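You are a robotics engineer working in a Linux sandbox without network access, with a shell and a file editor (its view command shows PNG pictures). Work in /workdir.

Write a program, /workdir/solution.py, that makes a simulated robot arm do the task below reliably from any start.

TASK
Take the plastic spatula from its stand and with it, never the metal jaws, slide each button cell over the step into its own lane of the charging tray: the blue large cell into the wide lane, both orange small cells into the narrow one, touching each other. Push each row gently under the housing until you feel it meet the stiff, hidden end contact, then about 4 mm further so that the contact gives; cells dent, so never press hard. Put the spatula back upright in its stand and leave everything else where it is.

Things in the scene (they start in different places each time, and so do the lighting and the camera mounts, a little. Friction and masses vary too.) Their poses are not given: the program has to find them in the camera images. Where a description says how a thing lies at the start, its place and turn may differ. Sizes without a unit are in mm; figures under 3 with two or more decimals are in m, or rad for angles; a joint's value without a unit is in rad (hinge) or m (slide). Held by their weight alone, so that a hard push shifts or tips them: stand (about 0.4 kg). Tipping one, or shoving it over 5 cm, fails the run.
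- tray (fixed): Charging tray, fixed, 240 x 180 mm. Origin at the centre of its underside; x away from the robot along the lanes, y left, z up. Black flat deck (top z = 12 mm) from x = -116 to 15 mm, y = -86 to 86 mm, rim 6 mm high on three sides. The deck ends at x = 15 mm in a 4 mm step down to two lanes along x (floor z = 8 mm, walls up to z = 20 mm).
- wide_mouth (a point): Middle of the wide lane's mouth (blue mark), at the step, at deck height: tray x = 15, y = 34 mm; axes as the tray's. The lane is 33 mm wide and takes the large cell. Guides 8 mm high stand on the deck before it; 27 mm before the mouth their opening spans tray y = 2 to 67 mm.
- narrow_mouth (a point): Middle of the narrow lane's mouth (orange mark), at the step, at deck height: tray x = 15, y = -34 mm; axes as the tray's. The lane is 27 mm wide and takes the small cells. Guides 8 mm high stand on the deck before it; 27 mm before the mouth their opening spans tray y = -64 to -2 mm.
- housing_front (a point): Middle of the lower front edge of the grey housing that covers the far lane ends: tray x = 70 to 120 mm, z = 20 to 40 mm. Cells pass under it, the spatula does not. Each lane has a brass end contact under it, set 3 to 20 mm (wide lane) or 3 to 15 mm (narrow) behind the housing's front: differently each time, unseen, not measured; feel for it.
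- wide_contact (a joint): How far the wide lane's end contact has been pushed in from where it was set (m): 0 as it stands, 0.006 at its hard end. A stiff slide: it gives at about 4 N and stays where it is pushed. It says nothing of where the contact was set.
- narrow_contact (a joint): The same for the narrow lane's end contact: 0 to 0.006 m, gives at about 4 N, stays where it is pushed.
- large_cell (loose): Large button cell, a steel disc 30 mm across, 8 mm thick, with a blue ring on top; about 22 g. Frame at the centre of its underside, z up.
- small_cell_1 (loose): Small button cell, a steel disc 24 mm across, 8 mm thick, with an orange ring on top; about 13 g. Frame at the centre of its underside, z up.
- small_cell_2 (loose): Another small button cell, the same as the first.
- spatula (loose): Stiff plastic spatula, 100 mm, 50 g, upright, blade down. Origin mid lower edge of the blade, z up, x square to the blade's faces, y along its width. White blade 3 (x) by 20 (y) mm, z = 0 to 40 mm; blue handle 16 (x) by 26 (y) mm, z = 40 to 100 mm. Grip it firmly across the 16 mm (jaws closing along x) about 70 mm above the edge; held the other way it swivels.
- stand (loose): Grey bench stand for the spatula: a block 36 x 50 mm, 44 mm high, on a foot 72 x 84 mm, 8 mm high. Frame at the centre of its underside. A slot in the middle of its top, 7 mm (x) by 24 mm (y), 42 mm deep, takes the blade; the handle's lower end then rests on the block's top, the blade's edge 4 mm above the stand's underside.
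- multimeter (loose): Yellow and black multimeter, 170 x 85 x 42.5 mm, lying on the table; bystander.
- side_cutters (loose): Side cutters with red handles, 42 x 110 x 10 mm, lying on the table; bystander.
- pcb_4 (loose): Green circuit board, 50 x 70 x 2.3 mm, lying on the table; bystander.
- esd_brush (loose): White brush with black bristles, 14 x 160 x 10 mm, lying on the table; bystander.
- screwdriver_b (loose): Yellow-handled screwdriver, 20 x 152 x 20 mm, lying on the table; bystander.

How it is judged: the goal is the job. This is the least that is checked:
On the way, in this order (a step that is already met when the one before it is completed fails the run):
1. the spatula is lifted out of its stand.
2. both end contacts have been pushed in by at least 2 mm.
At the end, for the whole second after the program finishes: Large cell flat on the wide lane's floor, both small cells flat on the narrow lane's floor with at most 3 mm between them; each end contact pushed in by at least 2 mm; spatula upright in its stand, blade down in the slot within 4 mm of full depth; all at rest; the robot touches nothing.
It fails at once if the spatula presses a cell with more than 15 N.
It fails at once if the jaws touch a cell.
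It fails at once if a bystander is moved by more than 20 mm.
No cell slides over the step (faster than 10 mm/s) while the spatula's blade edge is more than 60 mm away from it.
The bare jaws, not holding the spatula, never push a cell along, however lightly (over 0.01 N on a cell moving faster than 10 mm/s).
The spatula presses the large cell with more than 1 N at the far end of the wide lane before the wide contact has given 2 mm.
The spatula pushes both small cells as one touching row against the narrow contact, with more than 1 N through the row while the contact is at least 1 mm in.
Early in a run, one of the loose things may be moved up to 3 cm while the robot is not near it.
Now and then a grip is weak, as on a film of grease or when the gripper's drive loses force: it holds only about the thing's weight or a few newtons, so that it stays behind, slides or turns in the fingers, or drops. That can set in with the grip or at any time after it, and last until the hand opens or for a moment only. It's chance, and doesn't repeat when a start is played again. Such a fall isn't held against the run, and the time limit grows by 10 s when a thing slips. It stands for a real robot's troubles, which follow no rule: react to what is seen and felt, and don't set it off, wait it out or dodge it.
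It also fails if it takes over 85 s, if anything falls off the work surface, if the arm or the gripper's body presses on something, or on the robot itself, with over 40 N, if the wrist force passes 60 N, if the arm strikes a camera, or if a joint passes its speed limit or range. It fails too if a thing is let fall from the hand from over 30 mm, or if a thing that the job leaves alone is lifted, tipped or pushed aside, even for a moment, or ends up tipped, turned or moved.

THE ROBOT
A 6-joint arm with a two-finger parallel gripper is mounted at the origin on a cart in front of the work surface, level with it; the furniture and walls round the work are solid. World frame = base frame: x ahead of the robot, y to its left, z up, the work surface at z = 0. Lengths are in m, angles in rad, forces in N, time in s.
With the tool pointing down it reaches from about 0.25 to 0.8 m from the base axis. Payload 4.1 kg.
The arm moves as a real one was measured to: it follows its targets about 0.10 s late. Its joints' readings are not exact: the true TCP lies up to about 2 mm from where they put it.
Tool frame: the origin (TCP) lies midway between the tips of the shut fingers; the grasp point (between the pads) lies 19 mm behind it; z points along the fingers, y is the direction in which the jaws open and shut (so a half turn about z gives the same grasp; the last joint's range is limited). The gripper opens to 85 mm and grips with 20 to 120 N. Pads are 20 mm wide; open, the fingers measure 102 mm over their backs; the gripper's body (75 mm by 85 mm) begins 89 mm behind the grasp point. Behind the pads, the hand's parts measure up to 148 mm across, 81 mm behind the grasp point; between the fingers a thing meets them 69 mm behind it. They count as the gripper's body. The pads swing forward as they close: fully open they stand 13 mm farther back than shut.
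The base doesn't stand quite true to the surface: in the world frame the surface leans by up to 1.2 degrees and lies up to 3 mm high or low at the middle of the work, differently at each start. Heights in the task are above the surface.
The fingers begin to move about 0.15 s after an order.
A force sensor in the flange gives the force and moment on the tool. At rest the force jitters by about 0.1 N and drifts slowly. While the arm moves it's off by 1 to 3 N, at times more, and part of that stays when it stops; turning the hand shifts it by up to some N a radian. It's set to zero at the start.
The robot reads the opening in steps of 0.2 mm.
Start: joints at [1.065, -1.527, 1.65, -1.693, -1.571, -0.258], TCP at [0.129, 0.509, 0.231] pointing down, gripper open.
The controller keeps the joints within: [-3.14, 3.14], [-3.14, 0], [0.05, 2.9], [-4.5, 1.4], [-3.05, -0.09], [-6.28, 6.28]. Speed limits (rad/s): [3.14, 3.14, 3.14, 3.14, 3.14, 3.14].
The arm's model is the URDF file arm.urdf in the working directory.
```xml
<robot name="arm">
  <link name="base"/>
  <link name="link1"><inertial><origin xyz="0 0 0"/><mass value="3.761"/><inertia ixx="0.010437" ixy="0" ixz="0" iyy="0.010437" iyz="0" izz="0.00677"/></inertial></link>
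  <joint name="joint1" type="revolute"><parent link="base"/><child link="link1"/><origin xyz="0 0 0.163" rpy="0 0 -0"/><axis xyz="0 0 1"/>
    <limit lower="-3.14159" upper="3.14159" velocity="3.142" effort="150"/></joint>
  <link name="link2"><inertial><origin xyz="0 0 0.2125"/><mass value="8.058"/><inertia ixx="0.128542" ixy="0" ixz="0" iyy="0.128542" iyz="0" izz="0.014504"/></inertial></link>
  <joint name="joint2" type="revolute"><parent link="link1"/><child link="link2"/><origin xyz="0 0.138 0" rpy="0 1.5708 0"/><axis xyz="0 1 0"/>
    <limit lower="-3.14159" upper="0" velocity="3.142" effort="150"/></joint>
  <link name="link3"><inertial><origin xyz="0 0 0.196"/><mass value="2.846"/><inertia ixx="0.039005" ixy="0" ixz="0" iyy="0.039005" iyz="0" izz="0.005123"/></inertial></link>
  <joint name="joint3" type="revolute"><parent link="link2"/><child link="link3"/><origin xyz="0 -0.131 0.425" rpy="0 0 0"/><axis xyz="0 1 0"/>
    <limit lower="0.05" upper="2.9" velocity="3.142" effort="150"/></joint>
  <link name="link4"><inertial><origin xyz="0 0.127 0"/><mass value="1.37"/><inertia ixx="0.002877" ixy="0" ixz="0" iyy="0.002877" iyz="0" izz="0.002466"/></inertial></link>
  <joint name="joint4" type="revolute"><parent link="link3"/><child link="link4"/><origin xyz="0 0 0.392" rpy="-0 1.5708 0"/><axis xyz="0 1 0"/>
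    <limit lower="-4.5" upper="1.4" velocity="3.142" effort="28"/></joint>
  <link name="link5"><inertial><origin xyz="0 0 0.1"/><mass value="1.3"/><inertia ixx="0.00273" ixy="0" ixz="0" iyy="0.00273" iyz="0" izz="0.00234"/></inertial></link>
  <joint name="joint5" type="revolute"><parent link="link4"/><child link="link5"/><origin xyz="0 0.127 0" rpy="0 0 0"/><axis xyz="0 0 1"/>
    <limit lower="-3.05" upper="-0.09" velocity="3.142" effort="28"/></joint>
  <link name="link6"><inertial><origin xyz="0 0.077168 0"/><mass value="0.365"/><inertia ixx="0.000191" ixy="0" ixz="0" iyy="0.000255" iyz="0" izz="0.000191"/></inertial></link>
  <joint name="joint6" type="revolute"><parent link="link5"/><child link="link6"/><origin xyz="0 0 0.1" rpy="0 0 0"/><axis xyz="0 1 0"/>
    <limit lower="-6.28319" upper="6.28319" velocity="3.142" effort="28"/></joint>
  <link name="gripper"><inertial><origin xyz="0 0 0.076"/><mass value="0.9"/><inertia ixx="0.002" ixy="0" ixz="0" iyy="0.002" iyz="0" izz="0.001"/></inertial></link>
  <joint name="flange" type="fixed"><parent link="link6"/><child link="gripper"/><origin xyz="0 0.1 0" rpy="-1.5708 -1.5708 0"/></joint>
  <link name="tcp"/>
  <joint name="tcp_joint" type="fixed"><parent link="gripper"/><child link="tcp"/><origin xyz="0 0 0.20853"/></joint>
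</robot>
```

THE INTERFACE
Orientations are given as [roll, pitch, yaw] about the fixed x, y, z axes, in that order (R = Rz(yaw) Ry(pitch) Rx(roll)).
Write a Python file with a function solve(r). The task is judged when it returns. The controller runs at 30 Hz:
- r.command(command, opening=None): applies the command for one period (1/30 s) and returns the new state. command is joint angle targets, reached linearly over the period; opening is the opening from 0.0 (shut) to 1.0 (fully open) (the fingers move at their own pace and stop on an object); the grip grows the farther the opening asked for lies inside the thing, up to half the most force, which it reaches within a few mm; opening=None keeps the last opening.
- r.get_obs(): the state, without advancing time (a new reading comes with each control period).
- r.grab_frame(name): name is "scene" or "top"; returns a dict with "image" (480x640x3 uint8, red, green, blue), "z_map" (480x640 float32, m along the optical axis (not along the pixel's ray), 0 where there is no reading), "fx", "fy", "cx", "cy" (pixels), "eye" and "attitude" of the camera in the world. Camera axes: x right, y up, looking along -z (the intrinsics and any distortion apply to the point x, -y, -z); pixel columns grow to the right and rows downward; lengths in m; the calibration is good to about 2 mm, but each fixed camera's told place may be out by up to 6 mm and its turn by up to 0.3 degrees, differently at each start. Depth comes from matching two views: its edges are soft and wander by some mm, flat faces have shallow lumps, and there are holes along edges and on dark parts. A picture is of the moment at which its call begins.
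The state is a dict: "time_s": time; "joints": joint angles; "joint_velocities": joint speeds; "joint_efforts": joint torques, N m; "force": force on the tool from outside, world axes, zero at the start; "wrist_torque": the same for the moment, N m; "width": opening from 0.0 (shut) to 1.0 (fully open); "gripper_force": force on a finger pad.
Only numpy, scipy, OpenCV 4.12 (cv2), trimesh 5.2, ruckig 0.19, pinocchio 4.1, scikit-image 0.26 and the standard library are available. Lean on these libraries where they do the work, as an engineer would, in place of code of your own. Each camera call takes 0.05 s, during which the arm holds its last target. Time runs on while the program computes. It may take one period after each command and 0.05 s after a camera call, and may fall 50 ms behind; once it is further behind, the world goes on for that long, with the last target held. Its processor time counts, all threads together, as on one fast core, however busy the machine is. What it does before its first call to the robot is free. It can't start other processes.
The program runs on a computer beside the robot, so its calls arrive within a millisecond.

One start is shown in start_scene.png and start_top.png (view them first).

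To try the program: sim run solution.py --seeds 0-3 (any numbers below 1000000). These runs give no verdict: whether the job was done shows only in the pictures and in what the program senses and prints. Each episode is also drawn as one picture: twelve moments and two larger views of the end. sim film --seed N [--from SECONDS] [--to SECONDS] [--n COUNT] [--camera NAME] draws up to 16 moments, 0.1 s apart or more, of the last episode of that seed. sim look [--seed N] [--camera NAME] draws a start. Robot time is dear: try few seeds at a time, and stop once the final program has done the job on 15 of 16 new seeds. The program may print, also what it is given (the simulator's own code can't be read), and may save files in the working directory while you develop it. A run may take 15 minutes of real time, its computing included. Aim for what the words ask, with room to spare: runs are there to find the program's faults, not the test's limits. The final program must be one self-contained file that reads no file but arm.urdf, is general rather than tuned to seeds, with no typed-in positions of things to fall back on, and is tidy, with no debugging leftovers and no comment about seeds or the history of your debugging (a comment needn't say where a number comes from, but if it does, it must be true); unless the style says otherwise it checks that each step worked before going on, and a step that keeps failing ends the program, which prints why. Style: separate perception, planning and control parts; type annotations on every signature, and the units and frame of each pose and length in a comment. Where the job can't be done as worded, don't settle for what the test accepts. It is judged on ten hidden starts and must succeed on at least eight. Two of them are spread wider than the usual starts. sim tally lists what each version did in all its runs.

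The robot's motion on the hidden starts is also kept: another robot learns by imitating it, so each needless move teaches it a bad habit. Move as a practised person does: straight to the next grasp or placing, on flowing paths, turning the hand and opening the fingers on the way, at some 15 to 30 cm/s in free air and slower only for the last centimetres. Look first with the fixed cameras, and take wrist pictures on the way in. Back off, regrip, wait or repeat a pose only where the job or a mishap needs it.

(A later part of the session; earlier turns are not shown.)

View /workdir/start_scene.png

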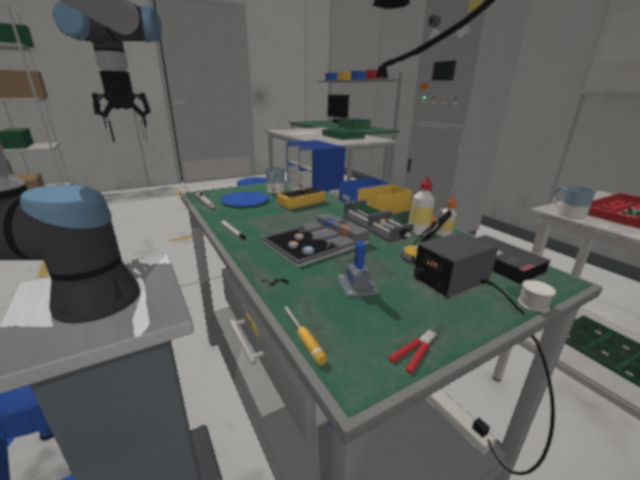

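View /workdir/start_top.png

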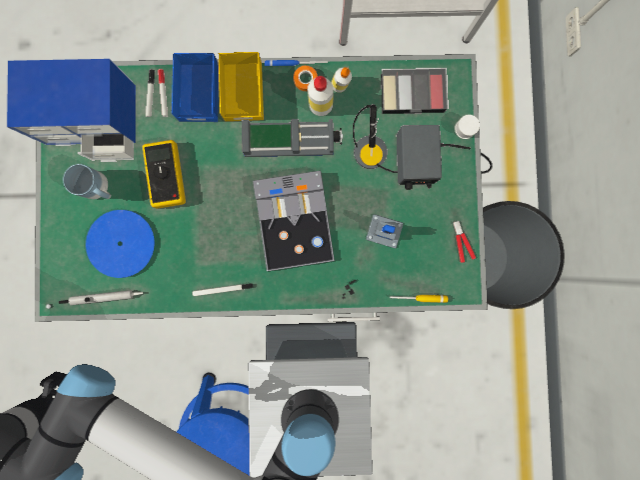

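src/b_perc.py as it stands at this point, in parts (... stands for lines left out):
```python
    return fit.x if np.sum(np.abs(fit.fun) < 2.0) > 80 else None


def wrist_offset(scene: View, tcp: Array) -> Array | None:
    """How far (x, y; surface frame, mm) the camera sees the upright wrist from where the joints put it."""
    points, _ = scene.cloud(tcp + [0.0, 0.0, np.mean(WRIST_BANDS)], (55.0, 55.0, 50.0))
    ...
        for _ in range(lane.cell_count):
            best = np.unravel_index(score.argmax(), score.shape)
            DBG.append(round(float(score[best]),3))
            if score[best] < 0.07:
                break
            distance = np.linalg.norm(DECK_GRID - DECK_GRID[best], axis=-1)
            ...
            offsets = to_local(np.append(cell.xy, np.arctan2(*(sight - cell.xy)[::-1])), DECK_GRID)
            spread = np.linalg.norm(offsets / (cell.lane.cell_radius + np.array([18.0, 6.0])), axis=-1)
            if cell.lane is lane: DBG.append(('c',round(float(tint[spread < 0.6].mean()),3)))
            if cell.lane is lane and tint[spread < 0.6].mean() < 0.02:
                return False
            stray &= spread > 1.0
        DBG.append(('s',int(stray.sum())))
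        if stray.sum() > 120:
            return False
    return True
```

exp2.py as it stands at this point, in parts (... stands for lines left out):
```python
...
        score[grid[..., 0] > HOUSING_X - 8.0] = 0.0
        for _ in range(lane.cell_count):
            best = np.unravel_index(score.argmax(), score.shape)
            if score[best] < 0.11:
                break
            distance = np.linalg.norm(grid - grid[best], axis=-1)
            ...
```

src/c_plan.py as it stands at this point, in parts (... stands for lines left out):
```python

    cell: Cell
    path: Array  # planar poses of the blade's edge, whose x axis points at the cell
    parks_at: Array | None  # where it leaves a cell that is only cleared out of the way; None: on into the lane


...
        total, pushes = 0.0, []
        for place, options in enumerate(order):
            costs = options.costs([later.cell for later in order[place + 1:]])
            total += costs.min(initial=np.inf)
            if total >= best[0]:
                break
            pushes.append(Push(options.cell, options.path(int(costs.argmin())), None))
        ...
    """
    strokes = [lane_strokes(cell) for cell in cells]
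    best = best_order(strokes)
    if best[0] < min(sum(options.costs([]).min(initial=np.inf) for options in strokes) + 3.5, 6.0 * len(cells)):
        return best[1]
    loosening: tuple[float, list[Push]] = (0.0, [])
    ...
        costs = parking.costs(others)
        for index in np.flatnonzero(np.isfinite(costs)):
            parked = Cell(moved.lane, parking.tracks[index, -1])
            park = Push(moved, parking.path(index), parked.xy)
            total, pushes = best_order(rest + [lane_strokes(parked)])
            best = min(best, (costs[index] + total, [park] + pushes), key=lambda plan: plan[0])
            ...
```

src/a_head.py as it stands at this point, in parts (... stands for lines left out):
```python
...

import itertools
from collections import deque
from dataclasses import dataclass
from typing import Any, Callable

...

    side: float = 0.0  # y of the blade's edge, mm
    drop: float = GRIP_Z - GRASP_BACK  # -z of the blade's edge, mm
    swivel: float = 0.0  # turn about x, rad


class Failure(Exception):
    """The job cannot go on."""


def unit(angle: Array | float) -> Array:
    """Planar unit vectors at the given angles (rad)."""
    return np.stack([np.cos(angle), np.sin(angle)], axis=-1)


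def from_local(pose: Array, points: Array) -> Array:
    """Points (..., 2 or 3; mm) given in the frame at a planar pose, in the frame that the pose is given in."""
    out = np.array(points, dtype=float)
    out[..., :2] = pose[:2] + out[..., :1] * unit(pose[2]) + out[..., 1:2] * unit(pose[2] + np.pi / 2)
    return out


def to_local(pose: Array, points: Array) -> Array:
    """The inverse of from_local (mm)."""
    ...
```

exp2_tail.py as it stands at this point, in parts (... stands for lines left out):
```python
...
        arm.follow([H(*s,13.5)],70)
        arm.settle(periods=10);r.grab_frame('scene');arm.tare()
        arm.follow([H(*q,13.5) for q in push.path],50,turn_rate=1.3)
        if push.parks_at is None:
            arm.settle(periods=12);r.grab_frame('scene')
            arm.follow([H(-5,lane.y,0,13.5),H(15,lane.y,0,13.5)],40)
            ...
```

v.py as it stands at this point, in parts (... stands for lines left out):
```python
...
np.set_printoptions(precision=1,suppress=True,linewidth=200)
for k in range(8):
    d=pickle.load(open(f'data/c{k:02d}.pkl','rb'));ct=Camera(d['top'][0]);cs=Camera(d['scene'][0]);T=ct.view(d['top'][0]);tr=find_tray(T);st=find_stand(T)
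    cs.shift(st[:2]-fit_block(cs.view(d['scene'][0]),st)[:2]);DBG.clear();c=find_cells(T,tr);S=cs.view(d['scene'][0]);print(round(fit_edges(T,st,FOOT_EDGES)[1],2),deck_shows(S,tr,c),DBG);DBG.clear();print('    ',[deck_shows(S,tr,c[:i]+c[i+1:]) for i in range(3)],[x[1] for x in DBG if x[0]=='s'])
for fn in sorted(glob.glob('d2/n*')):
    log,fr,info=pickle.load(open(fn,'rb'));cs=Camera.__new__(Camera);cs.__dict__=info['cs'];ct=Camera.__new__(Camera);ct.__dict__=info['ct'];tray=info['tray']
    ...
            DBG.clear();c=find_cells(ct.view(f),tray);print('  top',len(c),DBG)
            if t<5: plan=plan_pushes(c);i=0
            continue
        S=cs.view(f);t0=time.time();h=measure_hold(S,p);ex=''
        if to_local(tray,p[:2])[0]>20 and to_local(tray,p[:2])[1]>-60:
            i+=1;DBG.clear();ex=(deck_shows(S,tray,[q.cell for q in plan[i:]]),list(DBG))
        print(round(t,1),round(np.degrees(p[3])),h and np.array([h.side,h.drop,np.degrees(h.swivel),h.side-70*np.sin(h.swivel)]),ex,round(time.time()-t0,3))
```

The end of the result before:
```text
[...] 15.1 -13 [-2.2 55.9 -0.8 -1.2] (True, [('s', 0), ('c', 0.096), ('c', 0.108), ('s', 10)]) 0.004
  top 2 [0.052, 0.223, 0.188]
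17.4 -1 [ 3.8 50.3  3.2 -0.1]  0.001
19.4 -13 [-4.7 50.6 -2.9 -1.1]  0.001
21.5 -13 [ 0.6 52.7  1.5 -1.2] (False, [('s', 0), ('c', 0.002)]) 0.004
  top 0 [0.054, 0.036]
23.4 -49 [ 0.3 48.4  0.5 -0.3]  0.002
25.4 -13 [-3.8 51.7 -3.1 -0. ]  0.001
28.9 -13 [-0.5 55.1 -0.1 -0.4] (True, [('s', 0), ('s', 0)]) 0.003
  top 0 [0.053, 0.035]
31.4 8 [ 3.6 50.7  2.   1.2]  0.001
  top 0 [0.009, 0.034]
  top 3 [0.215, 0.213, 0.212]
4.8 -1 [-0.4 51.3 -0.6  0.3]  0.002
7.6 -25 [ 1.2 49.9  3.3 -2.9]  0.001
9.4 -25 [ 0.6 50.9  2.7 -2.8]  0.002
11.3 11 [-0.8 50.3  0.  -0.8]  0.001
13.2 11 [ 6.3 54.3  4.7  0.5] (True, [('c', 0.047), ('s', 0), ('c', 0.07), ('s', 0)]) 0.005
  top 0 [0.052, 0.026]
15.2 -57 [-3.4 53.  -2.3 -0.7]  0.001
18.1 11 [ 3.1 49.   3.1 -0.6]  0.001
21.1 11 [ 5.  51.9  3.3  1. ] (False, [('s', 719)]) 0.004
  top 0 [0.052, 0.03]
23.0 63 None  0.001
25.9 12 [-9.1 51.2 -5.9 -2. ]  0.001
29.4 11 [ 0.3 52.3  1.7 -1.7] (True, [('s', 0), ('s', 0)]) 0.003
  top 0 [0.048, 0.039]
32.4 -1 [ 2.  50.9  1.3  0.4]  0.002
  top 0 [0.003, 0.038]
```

```bash
cd /workdir; python - <<'E'
import re
p='src/b_perc.py';s=open(p).read()
s='\n'.join(l for l in s.split('\n') if 'DBG' not in l)
s=s.replace("score[best] < 0.07","score[best] < 0.1").replace(".mean() < 0.02",".mean() < 0.015").replace("stray.sum() > 120","stray.sum() > 350")
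s=s.replace('''def wrist_offset(''','''def stands_in(scene: View, stand: Array) -> bool:
    """Whether the spatula's handle rises from the stand (a planar pose) just as high as it does at full depth."""
    points, rgb = scene.cloud(np.array([*stand[:2], 100.0]), (22.0, 22.0, 52.0))
    heights = points[is_blue(rgb), 2]
    return len(heights) > 30 and abs(np.percentile(heights, 95) + 2.5 - SEATED_Z - SPATULA_LENGTH) < 6.0


def wrist_offset(''')
open(p,'w').write(s.rstrip()+'\n\n')
p='src/c_plan.py';s=open(p).read()
s=s.replace('''            total += costs.min(initial=np.inf)
''','''            if pushes:
                costs = costs + np.linalg.norm(options.blade[:, 0] - pushes[-1].path[-1, :2], axis=1) / 150.0
            total += costs.min(initial=np.inf)
''').replace("+ 3.5, 6.0 * len(cells))","+ 4.5, 6.0 * len(cells))")
s+='''
def lane_sweep(lane: Lane) -> Push:
    """A stroke down a lane whose cells have all left the deck."""
    return Push(Cell(lane, np.array([STEP_X, lane.y])), np.array([[GUIDE_TIP_X + 3.0, lane.y, 0.0]]), None)

'''
open(p,'w').write(s)
p='src/a_head.py';s=open(p).read()
s=s.replace('''    swivel: float = 0.0  # turn about x, rad
''','''    swivel: float = 0.0  # turn about x, rad

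    def grip_side(self) -> float:
        """y of the spatula's middle line where the pads hold it, mm."""
        return self.side - (self.drop + GRASP_BACK) * np.tan(self.swivel)

    def differs_from(self, other: Hold) -> bool:
        """Whether two holds are farther apart than the camera's error."""
        return (abs(self.drop - other.drop) > 6.5 or abs(self.swivel - other.swivel) > 0.19
                or abs(self.grip_side() - other.grip_side()) > 5.0)

    def hand_pose(self, edge: Array, yaw: float) -> Array:
        """The hand pose that holds the spatula upright at a yaw, its edge at a point (surface frame, mm)."""
        return np.array([*(edge - hand_axes(yaw, -self.swivel) @ [0.0, self.side, -self.drop]), yaw, -self.swivel])

    def edge(self, hand: Array) -> Array:
        """Where the blade's edge is (surface frame, mm) at a hand pose."""
        return hand[:3] + hand_axes(hand[3], hand[4]) @ [0.0, self.side, -self.drop]
''')
open(p,'w').write(s)
E
cat > src/e_job.py <<'E'

# ---------------------------------------------------------------------------------------------------------
# The job
# ---------------------------------------------------------------------------------------------------------

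MODEL = pin.buildModelFromUrdf("arm.urdf")

# Heights above the surface, mm: of the TCP, then of the blade's edge.
ABOVE_HANDLE_Z = 135.0
CARRY_Z, HOP_Z, SKIM_Z = 62.0, 36.0, DECK_Z + 1.5

# Speeds, mm/s.
FREE_SPEED, CARRY_SPEED, HOP_SPEED, LIFT_SPEED = 300.0, 250.0, 170.0, 120.0
PUSH_SPEED, LANE_SPEED, FEEL_SPEED, TOUCH_SPEED = 55.0, 40.0, 14.0, 7.0

# Forces on the blade, N.
FELT_FORCE, GIVE_FORCE, PRESS_LIMIT = 2.0, 4.0, 7.0
BLADE_STIFFNESS = 2.5  # N/mm by which the blade's edge springs back, arm and fingers included
PRESS_DEPTH = 4.0  # mm

OPEN, LOOSE, SHUT = 48.0, 21.0, 0.0  # finger openings, mm
FIRM_GRIP = 25.0  # N on a pad
MAX_MISHAPS = 8


class Mishap(Exception):
    """A step did not work out."""


class Slip(Mishap):
    """The grip has weakened, or the spatula has moved in it."""


class Lost(Mishap):
    """The spatula is no longer in the hand."""


class Job:
    """The steps of the task, each with its check, and what to do when a check fails."""

    def __init__(self, robot: Any) -> None:
        self._robot = robot
        frames = {name: robot.grab_frame(name) for name in ("top", "scene")}
        self._cameras = {name: Camera(frame) for name, frame in frames.items()}
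        top, scene = (self._cameras[name].view(frame) for name, frame in frames.items())
        self.tray, self.stand = find_tray(top), find_stand(top)  # planar poses, surface frame
        block = fit_block(scene, self.stand)
        if block is None:
            raise Failure("the scene camera does not see the stand")
        self._cameras["scene"].shift(self.stand[:2] - block[:2])
        self.arm = Arm(robot, MODEL, np.mean([camera.slope for camera in self._cameras.values()], axis=0))
        self.stand[2] = nearest_half_turn(self.stand[2], self.tray[2])
        self.hold: Hold | None = None  # None while the hand is empty
        self.cells: list[Cell] | None = None  # those on the deck; None while they need a look
        self.plan: list[Push] = []
        self.deck_error: float | None = None  # mm by which the deck was felt higher than it was seen
        self.pressed: set[Lane] = set()
        self._calibrated = False

    def run(self) -> None:
        mishap: Mishap | None = None
        for _ in range(MAX_MISHAPS):
            try:
                if mishap is not None:
                    self._recover(mishap)
                if self._work_left():
                    if self.hold is None:
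                        self._take_spatula()
                    while self._work_left():
                        self._next_push()
                if self.hold is not None:
                    self._put_back()
                return
            except Mishap as error:
                print(f"{self.arm.state['time_s']:.1f} s: {error}")
                mishap = error
        raise Failure(f"too many mishaps, the last one: {mishap}")

    def _work_left(self) -> bool:
        return len(self.pressed) < len(LANES) or bool(self.cells)

    # Looking and feeling

    def _view(self, name: str) -> View:
        return self._cameras[name].view(self._robot.grab_frame(name))

    def _calibrate(self, scene: View, hand: Array) -> None:
        """Shift the cameras, and what they have seen, so that they agree with the arm on where the wrist is."""
        offset = wrist_offset(scene, hand[:3])
        if offset is None:
            raise Mishap("the wrist was not seen")
        for camera in self._cameras.values():
            camera.shift(-offset)
        self.tray[:2] -= offset
        self.stand[:2] -= offset
        self._calibrated = True

    def _follow_stand(self, scene: View) -> None:
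        """Take note if the stand has been moved."""
        block = fit_block(scene, self.stand)
        if block is not None and (np.linalg.norm(block[:2] - self.stand[:2]) > 2.0
                                  or abs(block[2] - self.stand[2]) > 0.12):
            self.stand = block

    def _note_cells(self) -> None:
        self.cells, self.plan = find_cells(self._view("top"), self.tray), []

    def _look_at_tray(self) -> None:
        """Move out of the top camera's way and find the cells afresh."""
        self.arm.follow([[*self.arm.goal[:2], max(self.arm.goal[2], self.hold.drop + HOP_Z), *self.arm.goal[3:]]],
                        LIFT_SPEED)
        aside = np.array([self.tray[0] - 50.0, self.tray[1] - 200.0, CARRY_Z + 10.0])
        self._carry([self.hold.hand_pose(np.append(self.arm.goal[:2], CARRY_Z), self.arm.goal[3]),
                     self.hold.hand_pose(aside, self.tray[2])], CARRY_SPEED)
        self.arm.settle(periods=9)
        self._note_cells()

    def _steady_hold(self) -> Hold | None:
        """The hold as several pictures of the resting hand show it, a slight swivel counted as none."""
        seen = [measure_hold(self._view("scene"), self.arm.pose()) for _ in range(3)]
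        values = [(hold.side, hold.drop, hold.swivel) for hold in seen if hold is not None]
        if not values:
            return None
        hold = Hold(*np.mean(values, axis=0))
        return hold if abs(hold.swivel) > 0.1 else Hold(hold.grip_side(), hold.drop, 0.0)

    def _check_hold(self) -> View:
        """Make sure that the spatula still sits firmly where it did. Returns the picture taken for that."""
        self._check_grip()
        hand, scene = self.arm.pose(), self._view("scene")
        seen = measure_hold(scene, hand)
        if seen is not None and seen.differs_from(self.hold):
            self.arm.settle()
            seen = self._steady_hold()
            if seen is None or seen.differs_from(self.hold):
                raise Slip("the spatula has moved in the fingers")
        return scene

    def _is_lost(self) -> bool:
        return self.arm.width() < HANDLE_HALF[0]

    def _is_weak(self) -> bool:
        return self.arm.state["gripper_force"] < FIRM_GRIP

    def _check_grip(self) -> None:
        if self._is_lost():
            raise Lost("the spatula has left the fingers")
        if self._is_weak():
            raise Slip("the grip has gone weak")

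    def _force(self) -> Array:
        """Force on the blade (surface frame, N) since the last tare."""
        return self.arm.tip_force(self.hold.drop)

    def _touches(self) -> bool:
        return self._force()[2] > FELT_FORCE + 0.5

    def _resistance(self) -> float:
        """Force (N) against the blade along the lanes."""
        return float(-self._force()[:2] @ unit(self.tray[2]))

    # Moves with the spatula

    def _carry(self, poses: list[Array], speed: float) -> None:
        """Go through hand poses in free air."""
        if not self.arm.follow(poses, speed, self._is_lost):
            self._check_grip()

    def _slide(self, poses: list[Array], speed: float) -> None:
        """Go through hand poses close over the tray, where nothing but a loose cell should be met."""
        def hindered() -> bool:
            force = self._force()
            return self._is_weak() or np.linalg.norm(force[:2]) > FELT_FORCE or force[2] > 2.0 * FELT_FORCE

        if not self.arm.follow(poses, speed, hindered, turn_rate=1.3):
            sideways = self._force()[:2] @ unit(self.arm.goal[3] + np.pi / 2)
            self.arm.halt()
            self._check_grip()
            if abs(sideways) > FELT_FORCE / 2.0:  # the blade is off to the side that it was struck on
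                self.hold = replace(self.hold, side=self.hold.side - np.sign(sideways) * 1.5)
            raise Mishap("the blade met something on its way")

    def _touch_down(self, depth: float, speed: float = TOUCH_SPEED) -> bool:
        """Sink by up to a depth (mm) until the spatula meets something, and stop there. Returns whether it did."""
        met = not (self.arm.follow([self.arm.goal - [0.0, 0.0, depth, 0.0, 0.0]], speed, self._touches)
                   and self.arm.settle(self._touches, periods=8))
        self.arm.halt()
        return met

    def _over_tray(self, x: float, y: float, heading: float, z: float) -> Array:
        """The hand pose that puts the blade's edge at a planar pose and height in the tray frame (mm, rad)."""
        edge = from_local(self.tray, [x, y, z + (self.deck_error or 0.0)])
        return self.hold.hand_pose(edge, self.tray[2] + heading)

    def _down_lane(self, lane: Lane, start: float, end: float) -> list[Array]:
        """Hand poses along a lane between two tray x (mm): over the deck, and lower once past the step."""
        ramp = [STEP_X + 1.0, STEP_X + 8.0]
        stations = [x for x in ramp if start < x < end] + [end]
        return [self._over_tray(x, lane.y, 0.0, np.interp(x, ramp, [SKIM_Z, FLOOR_Z + 3.5])) for x in stations]

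    def _edge_in_tray(self) -> Array:
        """Where the joints put the blade's edge: tray frame, mm."""
        return to_local(self.tray, self.hold.edge(self.arm.pose()))

    # The spatula and its stand

    def _above_stand(self, tcp_z: float) -> Array:
        """The upright hand pose over the stand with the TCP at a height (mm)."""
        return np.array([*self.stand[:2], tcp_z, self.stand[2], 0.0])

    def _take_spatula(self) -> None:
        arm, grip_z = self.arm, SEATED_Z + Hold().drop
        arm.set_opening(OPEN)
        if np.linalg.norm(arm.goal[:2] - self.stand[:2]) > 12.0 or arm.goal[2] > SPATULA_LENGTH:
            arm.follow([self._above_stand(ABOVE_HANDLE_Z + 25.0)], FREE_SPEED)
            arm.follow([self._above_stand(ABOVE_HANDLE_Z - 12.0)], LIFT_SPEED)
            hand, scene = arm.pose(), self._view("scene")
            self._follow_stand(scene)
            if not self._calibrated:
                self._calibrate(scene, hand)
            arm.follow([self._above_stand(ABOVE_HANDLE_Z - 18.0)], LIFT_SPEED)
        arm.follow([self._above_stand(grip_z)], LIFT_SPEED)
        arm.settle(periods=6)
        arm.set_opening(SHUT)
        arm.settle(periods=4)
        self._note_cells()
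        if len(self.cells) < sum(lane.cell_count for lane in LANES) and not deck_shows(
                self._view("scene"), self.tray, self.cells):
            self.cells = None
        self._wait_for_grip()
        self.hold, self.deck_error = Hold(), None
        self._check_grip()
        self._carry([self._above_stand(CARRY_Z + self.hold.drop)], LIFT_SPEED)
        arm.settle(periods=3)
        self._check_hold()

    def _wait_for_grip(self) -> None:
        self.arm.settle(lambda: not self._is_weak(), periods=20)
        self.arm.settle(periods=2)

    def _put_back(self) -> None:
        def over_slot(z: float, offset: tuple[float, float] = (0.0, 0.0)) -> Array:
            return self.hold.hand_pose(from_local(self.stand, [*offset, z]), self.stand[2])

        arm = self.arm
        self._carry([over_slot(CARRY_Z + 6.0)], CARRY_SPEED)
        self._carry([over_slot(BLOCK_Z + 9.0)], LIFT_SPEED / 2.0)
        arm.settle(periods=3)
        hand, scene = arm.pose(), self._view("scene")
        self._follow_stand(scene)
        seen = measure_hold(scene, hand)
        if seen is not None and (seen.differs_from(self.hold) or abs(seen.drop - self.hold.drop) > 3.0
                                 or abs(seen.grip_side() - self.hold.grip_side()) > 2.0):
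            arm.settle(periods=9)
            self.hold = self._steady_hold() or self.hold
            self._carry([[*arm.goal[:2], max(arm.goal[2], over_slot(BLOCK_Z + 6.0)[2]), *arm.goal[3:]]], LIFT_SPEED)
        for offset in ((0, 0), (0, 3), (0, -3), (2.5, 0), (-2.5, 0), (0, 6), (0, -6), (2.5, 3), (-2.5, -3),
                       (2.5, -3), (-2.5, 3)):
            self._carry([over_slot(BLOCK_Z + 4.0, offset)], LANE_SPEED)
            arm.tare()
            if arm.follow([over_slot(BLOCK_Z - 8.0, offset)], 20.0, self._touches):
                if arm.follow([over_slot(SEATED_Z + 4.0, offset)], 50.0, self._touches):
                    self._touch_down(9.0, 9.0)
                    break
            arm.halt()
            if self.hold.edge(arm.goal)[2] < SEATED_Z + 8.0:
                break
            self._carry([over_slot(BLOCK_Z + 4.0, offset)], LANE_SPEED)
        else:
            raise Failure("the blade does not find the slot")
        self._let_go()
        arm.follow([arm.goal + [*hand_axes(*arm.goal[3:])[:, 2] * 75.0, 0.0, 0.0]], HOP_SPEED)
        arm.settle()
        if not stands_in(self._view("scene"), self.stand):
            raise Lost("the spatula does not stand in its slot")
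        if self.cells:
            raise Mishap("a cell is still on the deck")

    def _let_go(self) -> None:
        """Open the fingers, and use the wait for a look at the deck."""
        self.arm.set_opening(OPEN)
        self.arm.settle(periods=2)
        self._note_cells()
        self.arm.settle(lambda: self.arm.width() > 24.0, periods=15)
        self.hold = None

    # The cells

    def _next_push(self) -> None:
        if self.cells is None:
            self._look_at_tray()
        if not self.plan:
            self.plan = (plan_pushes(self.cells) if self.cells
                         else [lane_sweep(lane) for lane in LANES if lane not in self.pressed])
        push, lane = self.plan[0], self.plan[0].cell.lane
        turn = nearest_half_turn(push.path[-1, 2], 0.0) - push.path[-1, 2]  # either face of the blade will do
        path = push.path + [0.0, 0.0, turn]
        self._set_blade_down(path[0])

        left = [cell for cell in self.cells if cell is not push.cell]
        plan, self.cells = self.plan[1:], None
        self._slide([self._over_tray(*pose, SKIM_Z) for pose in path], PUSH_SPEED)
        presses = push.parks_at is None and all(cell.lane is not lane for cell in left)
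        if push.parks_at is None:
            self._slide([self._over_tray(max(path[-1, 0], -3.0), lane.y, 0.0, SKIM_Z)], PUSH_SPEED)
            if presses:
                self._press(lane)
            else:  # far enough to leave room for the next cell, well short of the contact
                self._slide(self._down_lane(lane, 0.0, STEP_X + 2.0 * lane.cell_radius + 2.0), LANE_SPEED)
        else:
            left, plan = left + [push.parked], plan
        self.arm.settle(periods=4)

        back = 3.0 * unit(self.tray[2] + push.path[-1, 2])
        self._carry([self.arm.goal - [*back, 0.0, 0.0, 0.0]], LANE_SPEED)
        last = presses and not left and self.pressed | {lane} == set(LANES)
        self._carry([[*self.arm.goal[:2], self.hold.drop + (CARRY_Z if last else HOP_Z), *self.arm.goal[3:]]],
                    LIFT_SPEED)
        self.arm.settle(periods=3)
        scene = self._check_hold()
        if presses:
            self.pressed.add(lane)
        if push.parks_at is not None or deck_shows(scene, self.tray, left):
            self.cells, self.plan = left, plan

    def _set_blade_down(self, pose: Array) -> None:
        """Bring the blade to a planar pose (tray frame) just over the deck, feeling for the deck the first time."""
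        far = np.linalg.norm(self._edge_in_tray()[:2] - pose[:2]) > 170.0
        self._carry([self._over_tray(*pose, CARRY_Z - 10.0 if far else HOP_Z)], CARRY_SPEED if far else HOP_SPEED)
        if far:
            self._carry([self._over_tray(*pose, HOP_Z)], LIFT_SPEED)
        self.arm.settle(periods=2)
        self._check_hold()
        self._carry([self._over_tray(*pose, WALL_Z + 1.0)], 80.0)
        self.arm.tare()
        if self.deck_error is not None:
            self._slide([self._over_tray(*pose, SKIM_Z)], 25.0)
            self.arm.settle(periods=2)
        else:
            self._slide([self._over_tray(*pose, DECK_Z + 3.0)], 25.0)
            self.arm.tare()
            if not self._touch_down(9.0):
                raise Slip("the blade did not feel the deck")
            error = self._edge_in_tray()[2] - DECK_Z
            if error > 5.0:
                raise Mishap("the blade came down on something")
            self.deck_error = error
            self._carry([self._over_tray(*pose, SKIM_Z)], FEEL_SPEED)
            self.arm.settle(periods=4)
            return
        self.arm.tare()

    def _press(self, lane: Lane) -> None:
        """Push the lane's row on until it meets the end contact, and then PRESS_DEPTH farther."""
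        def felt() -> bool:
            return self._is_weak() or self._resistance() > FELT_FORCE

        def too_hard() -> bool:
            return self._is_weak() or self._resistance() > PRESS_LIMIT

        row = 2.0 * lane.cell_radius * lane.cell_count + BLADE_HALF[0]
        nearest, farthest = (x - row for x in lane.contact_x)  # tray x of the blade when the row touches, mm
        self._slide(self._down_lane(lane, 0.0, nearest - 5.0), LANE_SPEED)
        self.arm.tare()
        if (self.arm.follow(self._down_lane(lane, nearest - 5.0, farthest + 8.0), FEEL_SPEED, felt)
                and self.arm.settle(felt)):
            raise Mishap(f"the {lane.name} lane's contact was not felt")
        met = self._edge_in_tray()[0] - self._resistance() / BLADE_STIFFNESS
        end = min(met + GIVE_FORCE / BLADE_STIFFNESS + PRESS_DEPTH, HOUSING_X - 3.0)
        if self._is_weak() or met < nearest - 4.0:
            self.arm.halt()
            self._check_grip()
            raise Mishap(f"the row stuck in the {lane.name} lane")
        if not (self.arm.follow(self._down_lane(lane, end, end), FEEL_SPEED * 0.7, too_hard)
                and self.arm.settle(too_hard, periods=6)):
            self.arm.halt()
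            self._check_grip()
            if lane not in self._tried and self._edge_in_tray()[0] < end - 1.5:
                self._tried.add(lane)
                raise Mishap(f"the {lane.name} lane's contact did not give")
        if self._resistance() < FELT_FORCE:
            raise Mishap(f"the {lane.name} lane's contact was not held")

    # Recovery

    def _recover(self, mishap: Mishap) -> None:
        """Get back to a known state: the spatula firmly in the hand and clear of things, or in its stand."""
        arm = self.arm
        arm.halt()
        arm.settle(periods=5)
        if isinstance(mishap, Lost) or (self.hold is not None and self._is_lost()):
            self._retrieve()
        elif self.hold is not None:
            at_stand = np.linalg.norm(arm.goal[:2] - self.stand[:2]) < 40.0
            if not at_stand and self._edge_in_tray()[2] < WALL_Z:
                arm.follow([arm.goal - [*2.5 * unit(arm.goal[3]), 0.0, 0.0, 0.0]], LANE_SPEED)
                arm.settle(periods=9)
            seen = self._steady_hold()
            if isinstance(mishap, Slip) or (seen is not None and seen.differs_from(self.hold)):
                if at_stand:
                    self._reseat(seen or self.hold)
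                else:
                    self._regrip(seen or self.hold)
            else:
                self.cells = None
            self.deck_error = None

    def _reseat(self, seen: Hold) -> None:
        """Lower a spatula that slipped as it was drawn back into the slot, and let go of it."""
        self.hold = seen
        if seen.edge(self.arm.goal)[2] > BLOCK_Z - 3.0:
            self._put_back()
            return
        self.arm.tare()
        if self.arm.follow([seen.hand_pose(np.append(self.stand[:2], SEATED_Z + 5.0), self.stand[2])], LANE_SPEED,
                           self._touches):
            self._touch_down(8.0, 9.0)
        self.arm.halt()
        self._let_go()

    def _regrip(self, seen: Hold) -> None:
        """Stand the spatula on its edge where it is, slacken the fingers and grip it anew."""
        arm, yaw = self.arm, self.arm.goal[3]
        spot = self.hold.edge(arm.goal)[:2]
        support = FLOOR_Z if to_local(self.tray, spot)[0] > STEP_X + BLADE_HALF[0] else DECK_Z
        self.hold = seen
        self._carry([seen.hand_pose(np.append(spot, support + 5.0), yaw)], LANE_SPEED)
        arm.settle(periods=6)
        arm.tare()
        self._touch_down(11.0)
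        arm.set_opening(LOOSE)
        arm.settle(periods=8)
        arm.follow([Hold().hand_pose(np.append(spot, support), yaw)], LANE_SPEED)
        arm.settle(periods=6)
        arm.set_opening(SHUT)
        arm.settle(periods=6)
        self._wait_for_grip()
        self.hold = Hold()
        self._check_grip()
        self.hold = self._steady_hold() or self.hold
        self._carry([[*arm.goal[:2], self.hold.drop + HOP_Z, *arm.goal[3:]]], LIFT_SPEED)

    def _retrieve(self) -> None:
        """Find the spatula after losing it, and have it stand in its slot."""
        arm, self.hold, self.cells = self.arm, None, None
        arm.set_opening(OPEN)
        arm.follow([[*arm.goal[:2], max(arm.goal[2], ABOVE_HANDLE_Z), arm.goal[3], 0.0]], LIFT_SPEED)
        arm.settle()
        scene = self._view("scene")
        self._follow_stand(scene)
        if not stands_in(scene, self.stand):
            raise Failure("the spatula has fallen")


def solve(r: Any) -> None:
    try:
        Job(r).run()
    except Failure as failure:
        print(f"Stopped: {failure}.")
E
python - <<'E'
p='/workdir/src/e_job.py';s=open(p).read()
s=s.replace("push.parks_at is","push.parked is").replace("left, plan = left + [push.parked], plan","left.append(push.parked)")
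s=s.replace("        self._calibrated = False\n","        self._tried: set[Lane] = set()  # lanes whose contact has met the blade before\n        self._calibrated = False\n")
s=s.replace('''            if lane not in self._tried and self._edge_in_tray()[0] < end - 1.5:
                self._tried.add(lane)
''','''            if first_time and self._edge_in_tray()[0] < end - 1.5:  # later it may be at its hard end
''').replace('''        if not (self.arm.follow(self._down_lane(lane, end, end)''','''        first_time = lane not in self._tried
        self._tried.add(lane)
        if not (self.arm.follow(self._down_lane(lane, end, end)''')
open(p,'w').write(s)
p='/workdir/src/c_plan.py';s=open(p).read()
s=s.replace("parks_at: Array | None  # where it leaves a cell that is only cleared out of the way; None: on into the lane","parked: Cell | None  # the cell afterwards, if it is only cleared out of the way; None: it goes on into its lane").replace("parking.path(index), parked.xy)","parking.path(index), parked)")
open(p,'w').write(s)
p='/workdir/src/a_head.py';s=open(p).read()
s=s.replace("import dataclass","import dataclass, replace")
open(p,'w').write(s)
E
cat > harness.py <<'E'

# ---- development harness ----
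import pickle, traceback
class Rec:
    def __init__(s,r): s.r=r;s.log=[];s.fr=[];s.job=None;s.t=0
    def pose(s): return s.job.arm.pose() if s.job and hasattr(s.job,'arm') else None
    def get_obs(s): return s.r.get_obs()
    def command(s,q,o=None):
        o=FAULT(s,o)
        st=s.r.command(q,o); s.t=st['time_s']; s.log.append((st,s.pose())); return st
    def grab_frame(s,n):
        p=s.pose(); f=s.r.grab_frame(n); s.fr.append((n,s.t,p,f)); return f
def FAULT(s,o): return o
def solve(r0):
    np.set_printoptions(precision=1,suppress=True,linewidth=200)
    r=Rec(r0); job=Job.__new__(Job); r.job=job; notes=[]
    g=globals(); mh=measure_hold; holds=[]
    def mh2(sc,h):
        x=mh(sc,h); holds.append(f'{r.t:.0f}s:'+('-' if x is None else f'{x.grip_side():.0f}/{x.drop:.0f}/{np.degrees(x.swivel):.0f}')); return x
    g['measure_hold']=mh2
    ds=deck_shows
    def ds2(*a):
        x=ds(*a)
        if not x: print('deck differs',r.t)
        return x
    g['deck_shows']=ds2
    pr=Job._press
    def pr2(s,lane):
        n=len(r.log); pr(s,lane); ax=np.append(unit(s.tray[2]+np.pi/2),0)
        F=np.array([-l[0]['wrist_torque']@ax/-.3595 for l in r.log[n:]]);F-=np.median(F[:15]); X=np.array([to_local(s.tray,l[1][:2])[0] for l in r.log[n:]])
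        i=np.argmax(F>3.7); notes.append(f'{lane.name}: gives at {X[i]:.1f} by {X[-1]-X[i]:.1f}+ Fmax {F.max():.1f}')
    Job._press=pr2
    try:
        job.__init__(r); s0=job.stand-np.append(job.tray[:2],0); c0=[c.xy for c in find_cells(job._cameras['top'].view(r.fr[0][3]),job.tray)]
        print('tray',job.tray*[1,1,57.3],'stand',job.stand*[1,1,57.3],'cells',*c0)
        job.run(); print('DONE')
        c1=[c.xy for c in find_cells(job._cameras['top'].view([f for f in r.fr if f[0]=='top'][1][3]),job.tray)]
        print('stand moved',(job.stand-np.append(job.tray[:2],0)-s0)*[1,1,57.3],'cells moved',np.array([min(np.linalg.norm(a-b) for b in c0) for a in c1]))
    except Failure as f: print('STOPPED',f)
    except Exception: print(traceback.format_exc())
    print(notes,'deck',job.deck_error,'min grip',min([l[0]['gripper_force'] for l in r.log if 160/30<l[0]['time_s']<r.t-2],default=0)); print(' '.join(holds))
    r.grab_frame('top');r.grab_frame('scene'); name=f'd3/{int(r.fr[0][3]["eye"][0]*1e5)}.pkl'; print(name)
    pickle.dump((r.log,r.fr,dict(ct=job._cameras['top'].__dict__,cs=job._cameras['scene'].__dict__,tray=job.tray,stand=job.stand)),open(name,'wb'))
E
cat > build.sh <<'E'
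cd /workdir; cat src/[a-e]_*.py > solution.py; cat solution.py harness.py > dev.py
E
mkdir -p d3; sh build.sh; sim run dev.py --seeds 3-8
```

```text
seed 3: ran (31.53 s)
  peaks (forces smoothed over 0.04 s; joint_speed as a share of its limit): {'wrist_N': 8.09, 'joint_speed': 0.62}
  printed:
    tray [468.5 146.    1.9] stand [ 432.  -187.    -9.2] cells [-53.6 -46.7] [-45.3  49.7] [-62.7  -4.4]
    DONE
    stand moved [0. 0. 0.] cells moved [0. 0. 0.]
    ['narrow: gives at 31.2 by 2.7+ Fmax 4.3', 'wide: gives at 45.1 by 2.7+ Fmax 4.2'] deck 1.2523325665978575 min grip 59.4754296541214
    5s:1/51/0 7s:-1/55/4 11s:0/53/2 12s:-2/54/2 18s:0/56/-2 19s:- 25s:1/55/3 27s:1/51/-2
    d3/37026.pkl
seed 4: ran (30.1 s)
  peaks (forces smoothed over 0.04 s; joint_speed as a share of its limit): {'wrist_N': 7.13, 'joint_speed': 0.42}
  printed:
    tray [536.5 174.3 -11. ] stand [ 494.  -131.9    7.3] cells [-65.3  47.2] [-51.9  -4.1] [-79.4 -46.5]
    DONE
    stand moved [-0.  0.  0.] cells moved [0. 0. 0.]
    ['wide: gives at 52.1 by 3.0+ Fmax 4.2', 'narrow: gives at 29.0 by 3.1+ Fmax 4.2'] deck 0.15709917778700344 min grip 59.81362581253052
    5s:0/52/1 7s:-3/52/3 13s:-1/55/-1 14s:-1/53/-3 18s:-1/53/2 19s:-1/54/-4 24s:-1/55/-0 25s:0/50/-3
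    d3/41407.pkl
seed 5: ran (30.33 s)
  peaks (forces smoothed over 0.04 s; joint_speed as a share of its limit): {'wrist_N': 7.82, 'joint_speed': 0.59}
  printed:
    tray [539.9 158.1  -5.7] stand [ 463.7 -205.3   17.1] cells [-65.5  -5.6] [-43.1  47.4] [-48.3 -47.6]
    DONE
    stand moved [0. 0. 0.] cells moved [0. 0. 0.]
    ['wide: gives at 43.3 by 2.7+ Fmax 4.4', 'narrow: gives at 29.4 by 3.0+ Fmax 4.3'] deck 0.5878497575660759 min grip 59.779179096221924
    5s:0/52/3 7s:1/52/2 13s:-1/55/2 14s:-4/53/-6 18s:-2/55/-1 19s:-2/53/3 24s:-2/55/-0 26s:0/51/2
    d3/37314.pkl
seed 6: ran (32.37 s)
  peaks (forces smoothed over 0.04 s; joint_speed as a share of its limit): {'wrist_N': 7.59, 'joint_speed': 0.43}
  printed:
    tray [511.4 198.2  -3.2] stand [471.  -93.1 -14.2] cells [-75.8 -43.5] [-78.3  54. ] [-56.5  -2.2]
    DONE
    stand moved [0. 0. 0.] cells moved [0. 0. 0.]
    ['wide: gives at 60.0 by 3.0+ Fmax 4.2', 'narrow: gives at 33.1 by 2.7+ Fmax 4.2'] deck 0.6451122601716719 min grip 59.793444871902466
    5s:0/51/-0 6s:-2/53/-0 11s:-1/56/-5 12s:2/53/-1 19s:-2/57/1 20s:-2/53/-1 26s:-1/54/0 28s:0/53/1
    d3/40011.pkl
seed 7: ran (31.73 s)
  peaks (forces smoothed over 0.04 s; joint_speed as a share of its limit): {'wrist_N': 7.25, 'joint_speed': 0.42}
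  printed:
    tray [491.4  92.4  -6.8] stand [ 433.8 -317.3  -20.7] cells [-46.3  42.8] [-79.5   3.9] [-61.9 -50.4]
    DONE
    stand moved [0. 0. 0.] cells moved [0. 0. 0.]
    ['wide: gives at 49.4 by 3.3+ Fmax 4.3', 'narrow: gives at 36.9 by 3.1+ Fmax 4.3'] deck -0.4076795160808473 min grip 60.035614371299744
    5s:0/51/-1 7s:-2/53/0 13s:-1/53/1 14s:-1/55/0 19s:-1/55/3 20s:-1/51/3 25s:-1/50/0 27s:0/52/-1
    d3/38469.pkl
seed 8: ran (32.9 s)
  peaks (forces smoothed over 0.04 s; joint_speed as a share of its limit): {'wrist_N': 7.65, 'joint_speed': 0.63}
  printed:
    tray [482.9  99.3   7.1] stand [ 462.5 -256.6   -6.3] cells [-51.2 -51.8] [-68.7  50. ] [-64.3  -1.8]
    DONE
    stand moved [0. 0. 0.] cells moved [0. 0. 0.]
    ['wide: gives at 58.0 by 3.1+ Fmax 4.3', 'narrow: gives at 30.3 by 3.1+ Fmax 4.3'] deck 0.6195464887439428 min grip 59.77369666099548
    5s:1/50/-0 7s:-0/53/2 12s:-1/54/1 13s:- 19s:0/53/1 20s:-1/54/-0 26s:1/54/-0 28s:1/51/1
    d3/38104.pkl
seed 3 drawn, picture: /workdir/pics/film_20_3.png
seed 4 drawn, picture: /workdir/pics/film_20_4.png
seed 5 drawn, picture: /workdir/pics/film_20_5.png
seed 6 drawn, picture: /workdir/pics/film_20_6.png
seed 7 drawn, picture: /workdir/pics/film_20_7.png
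seed 8 drawn, picture: /workdir/pics/film_20_8.png
6 run
```

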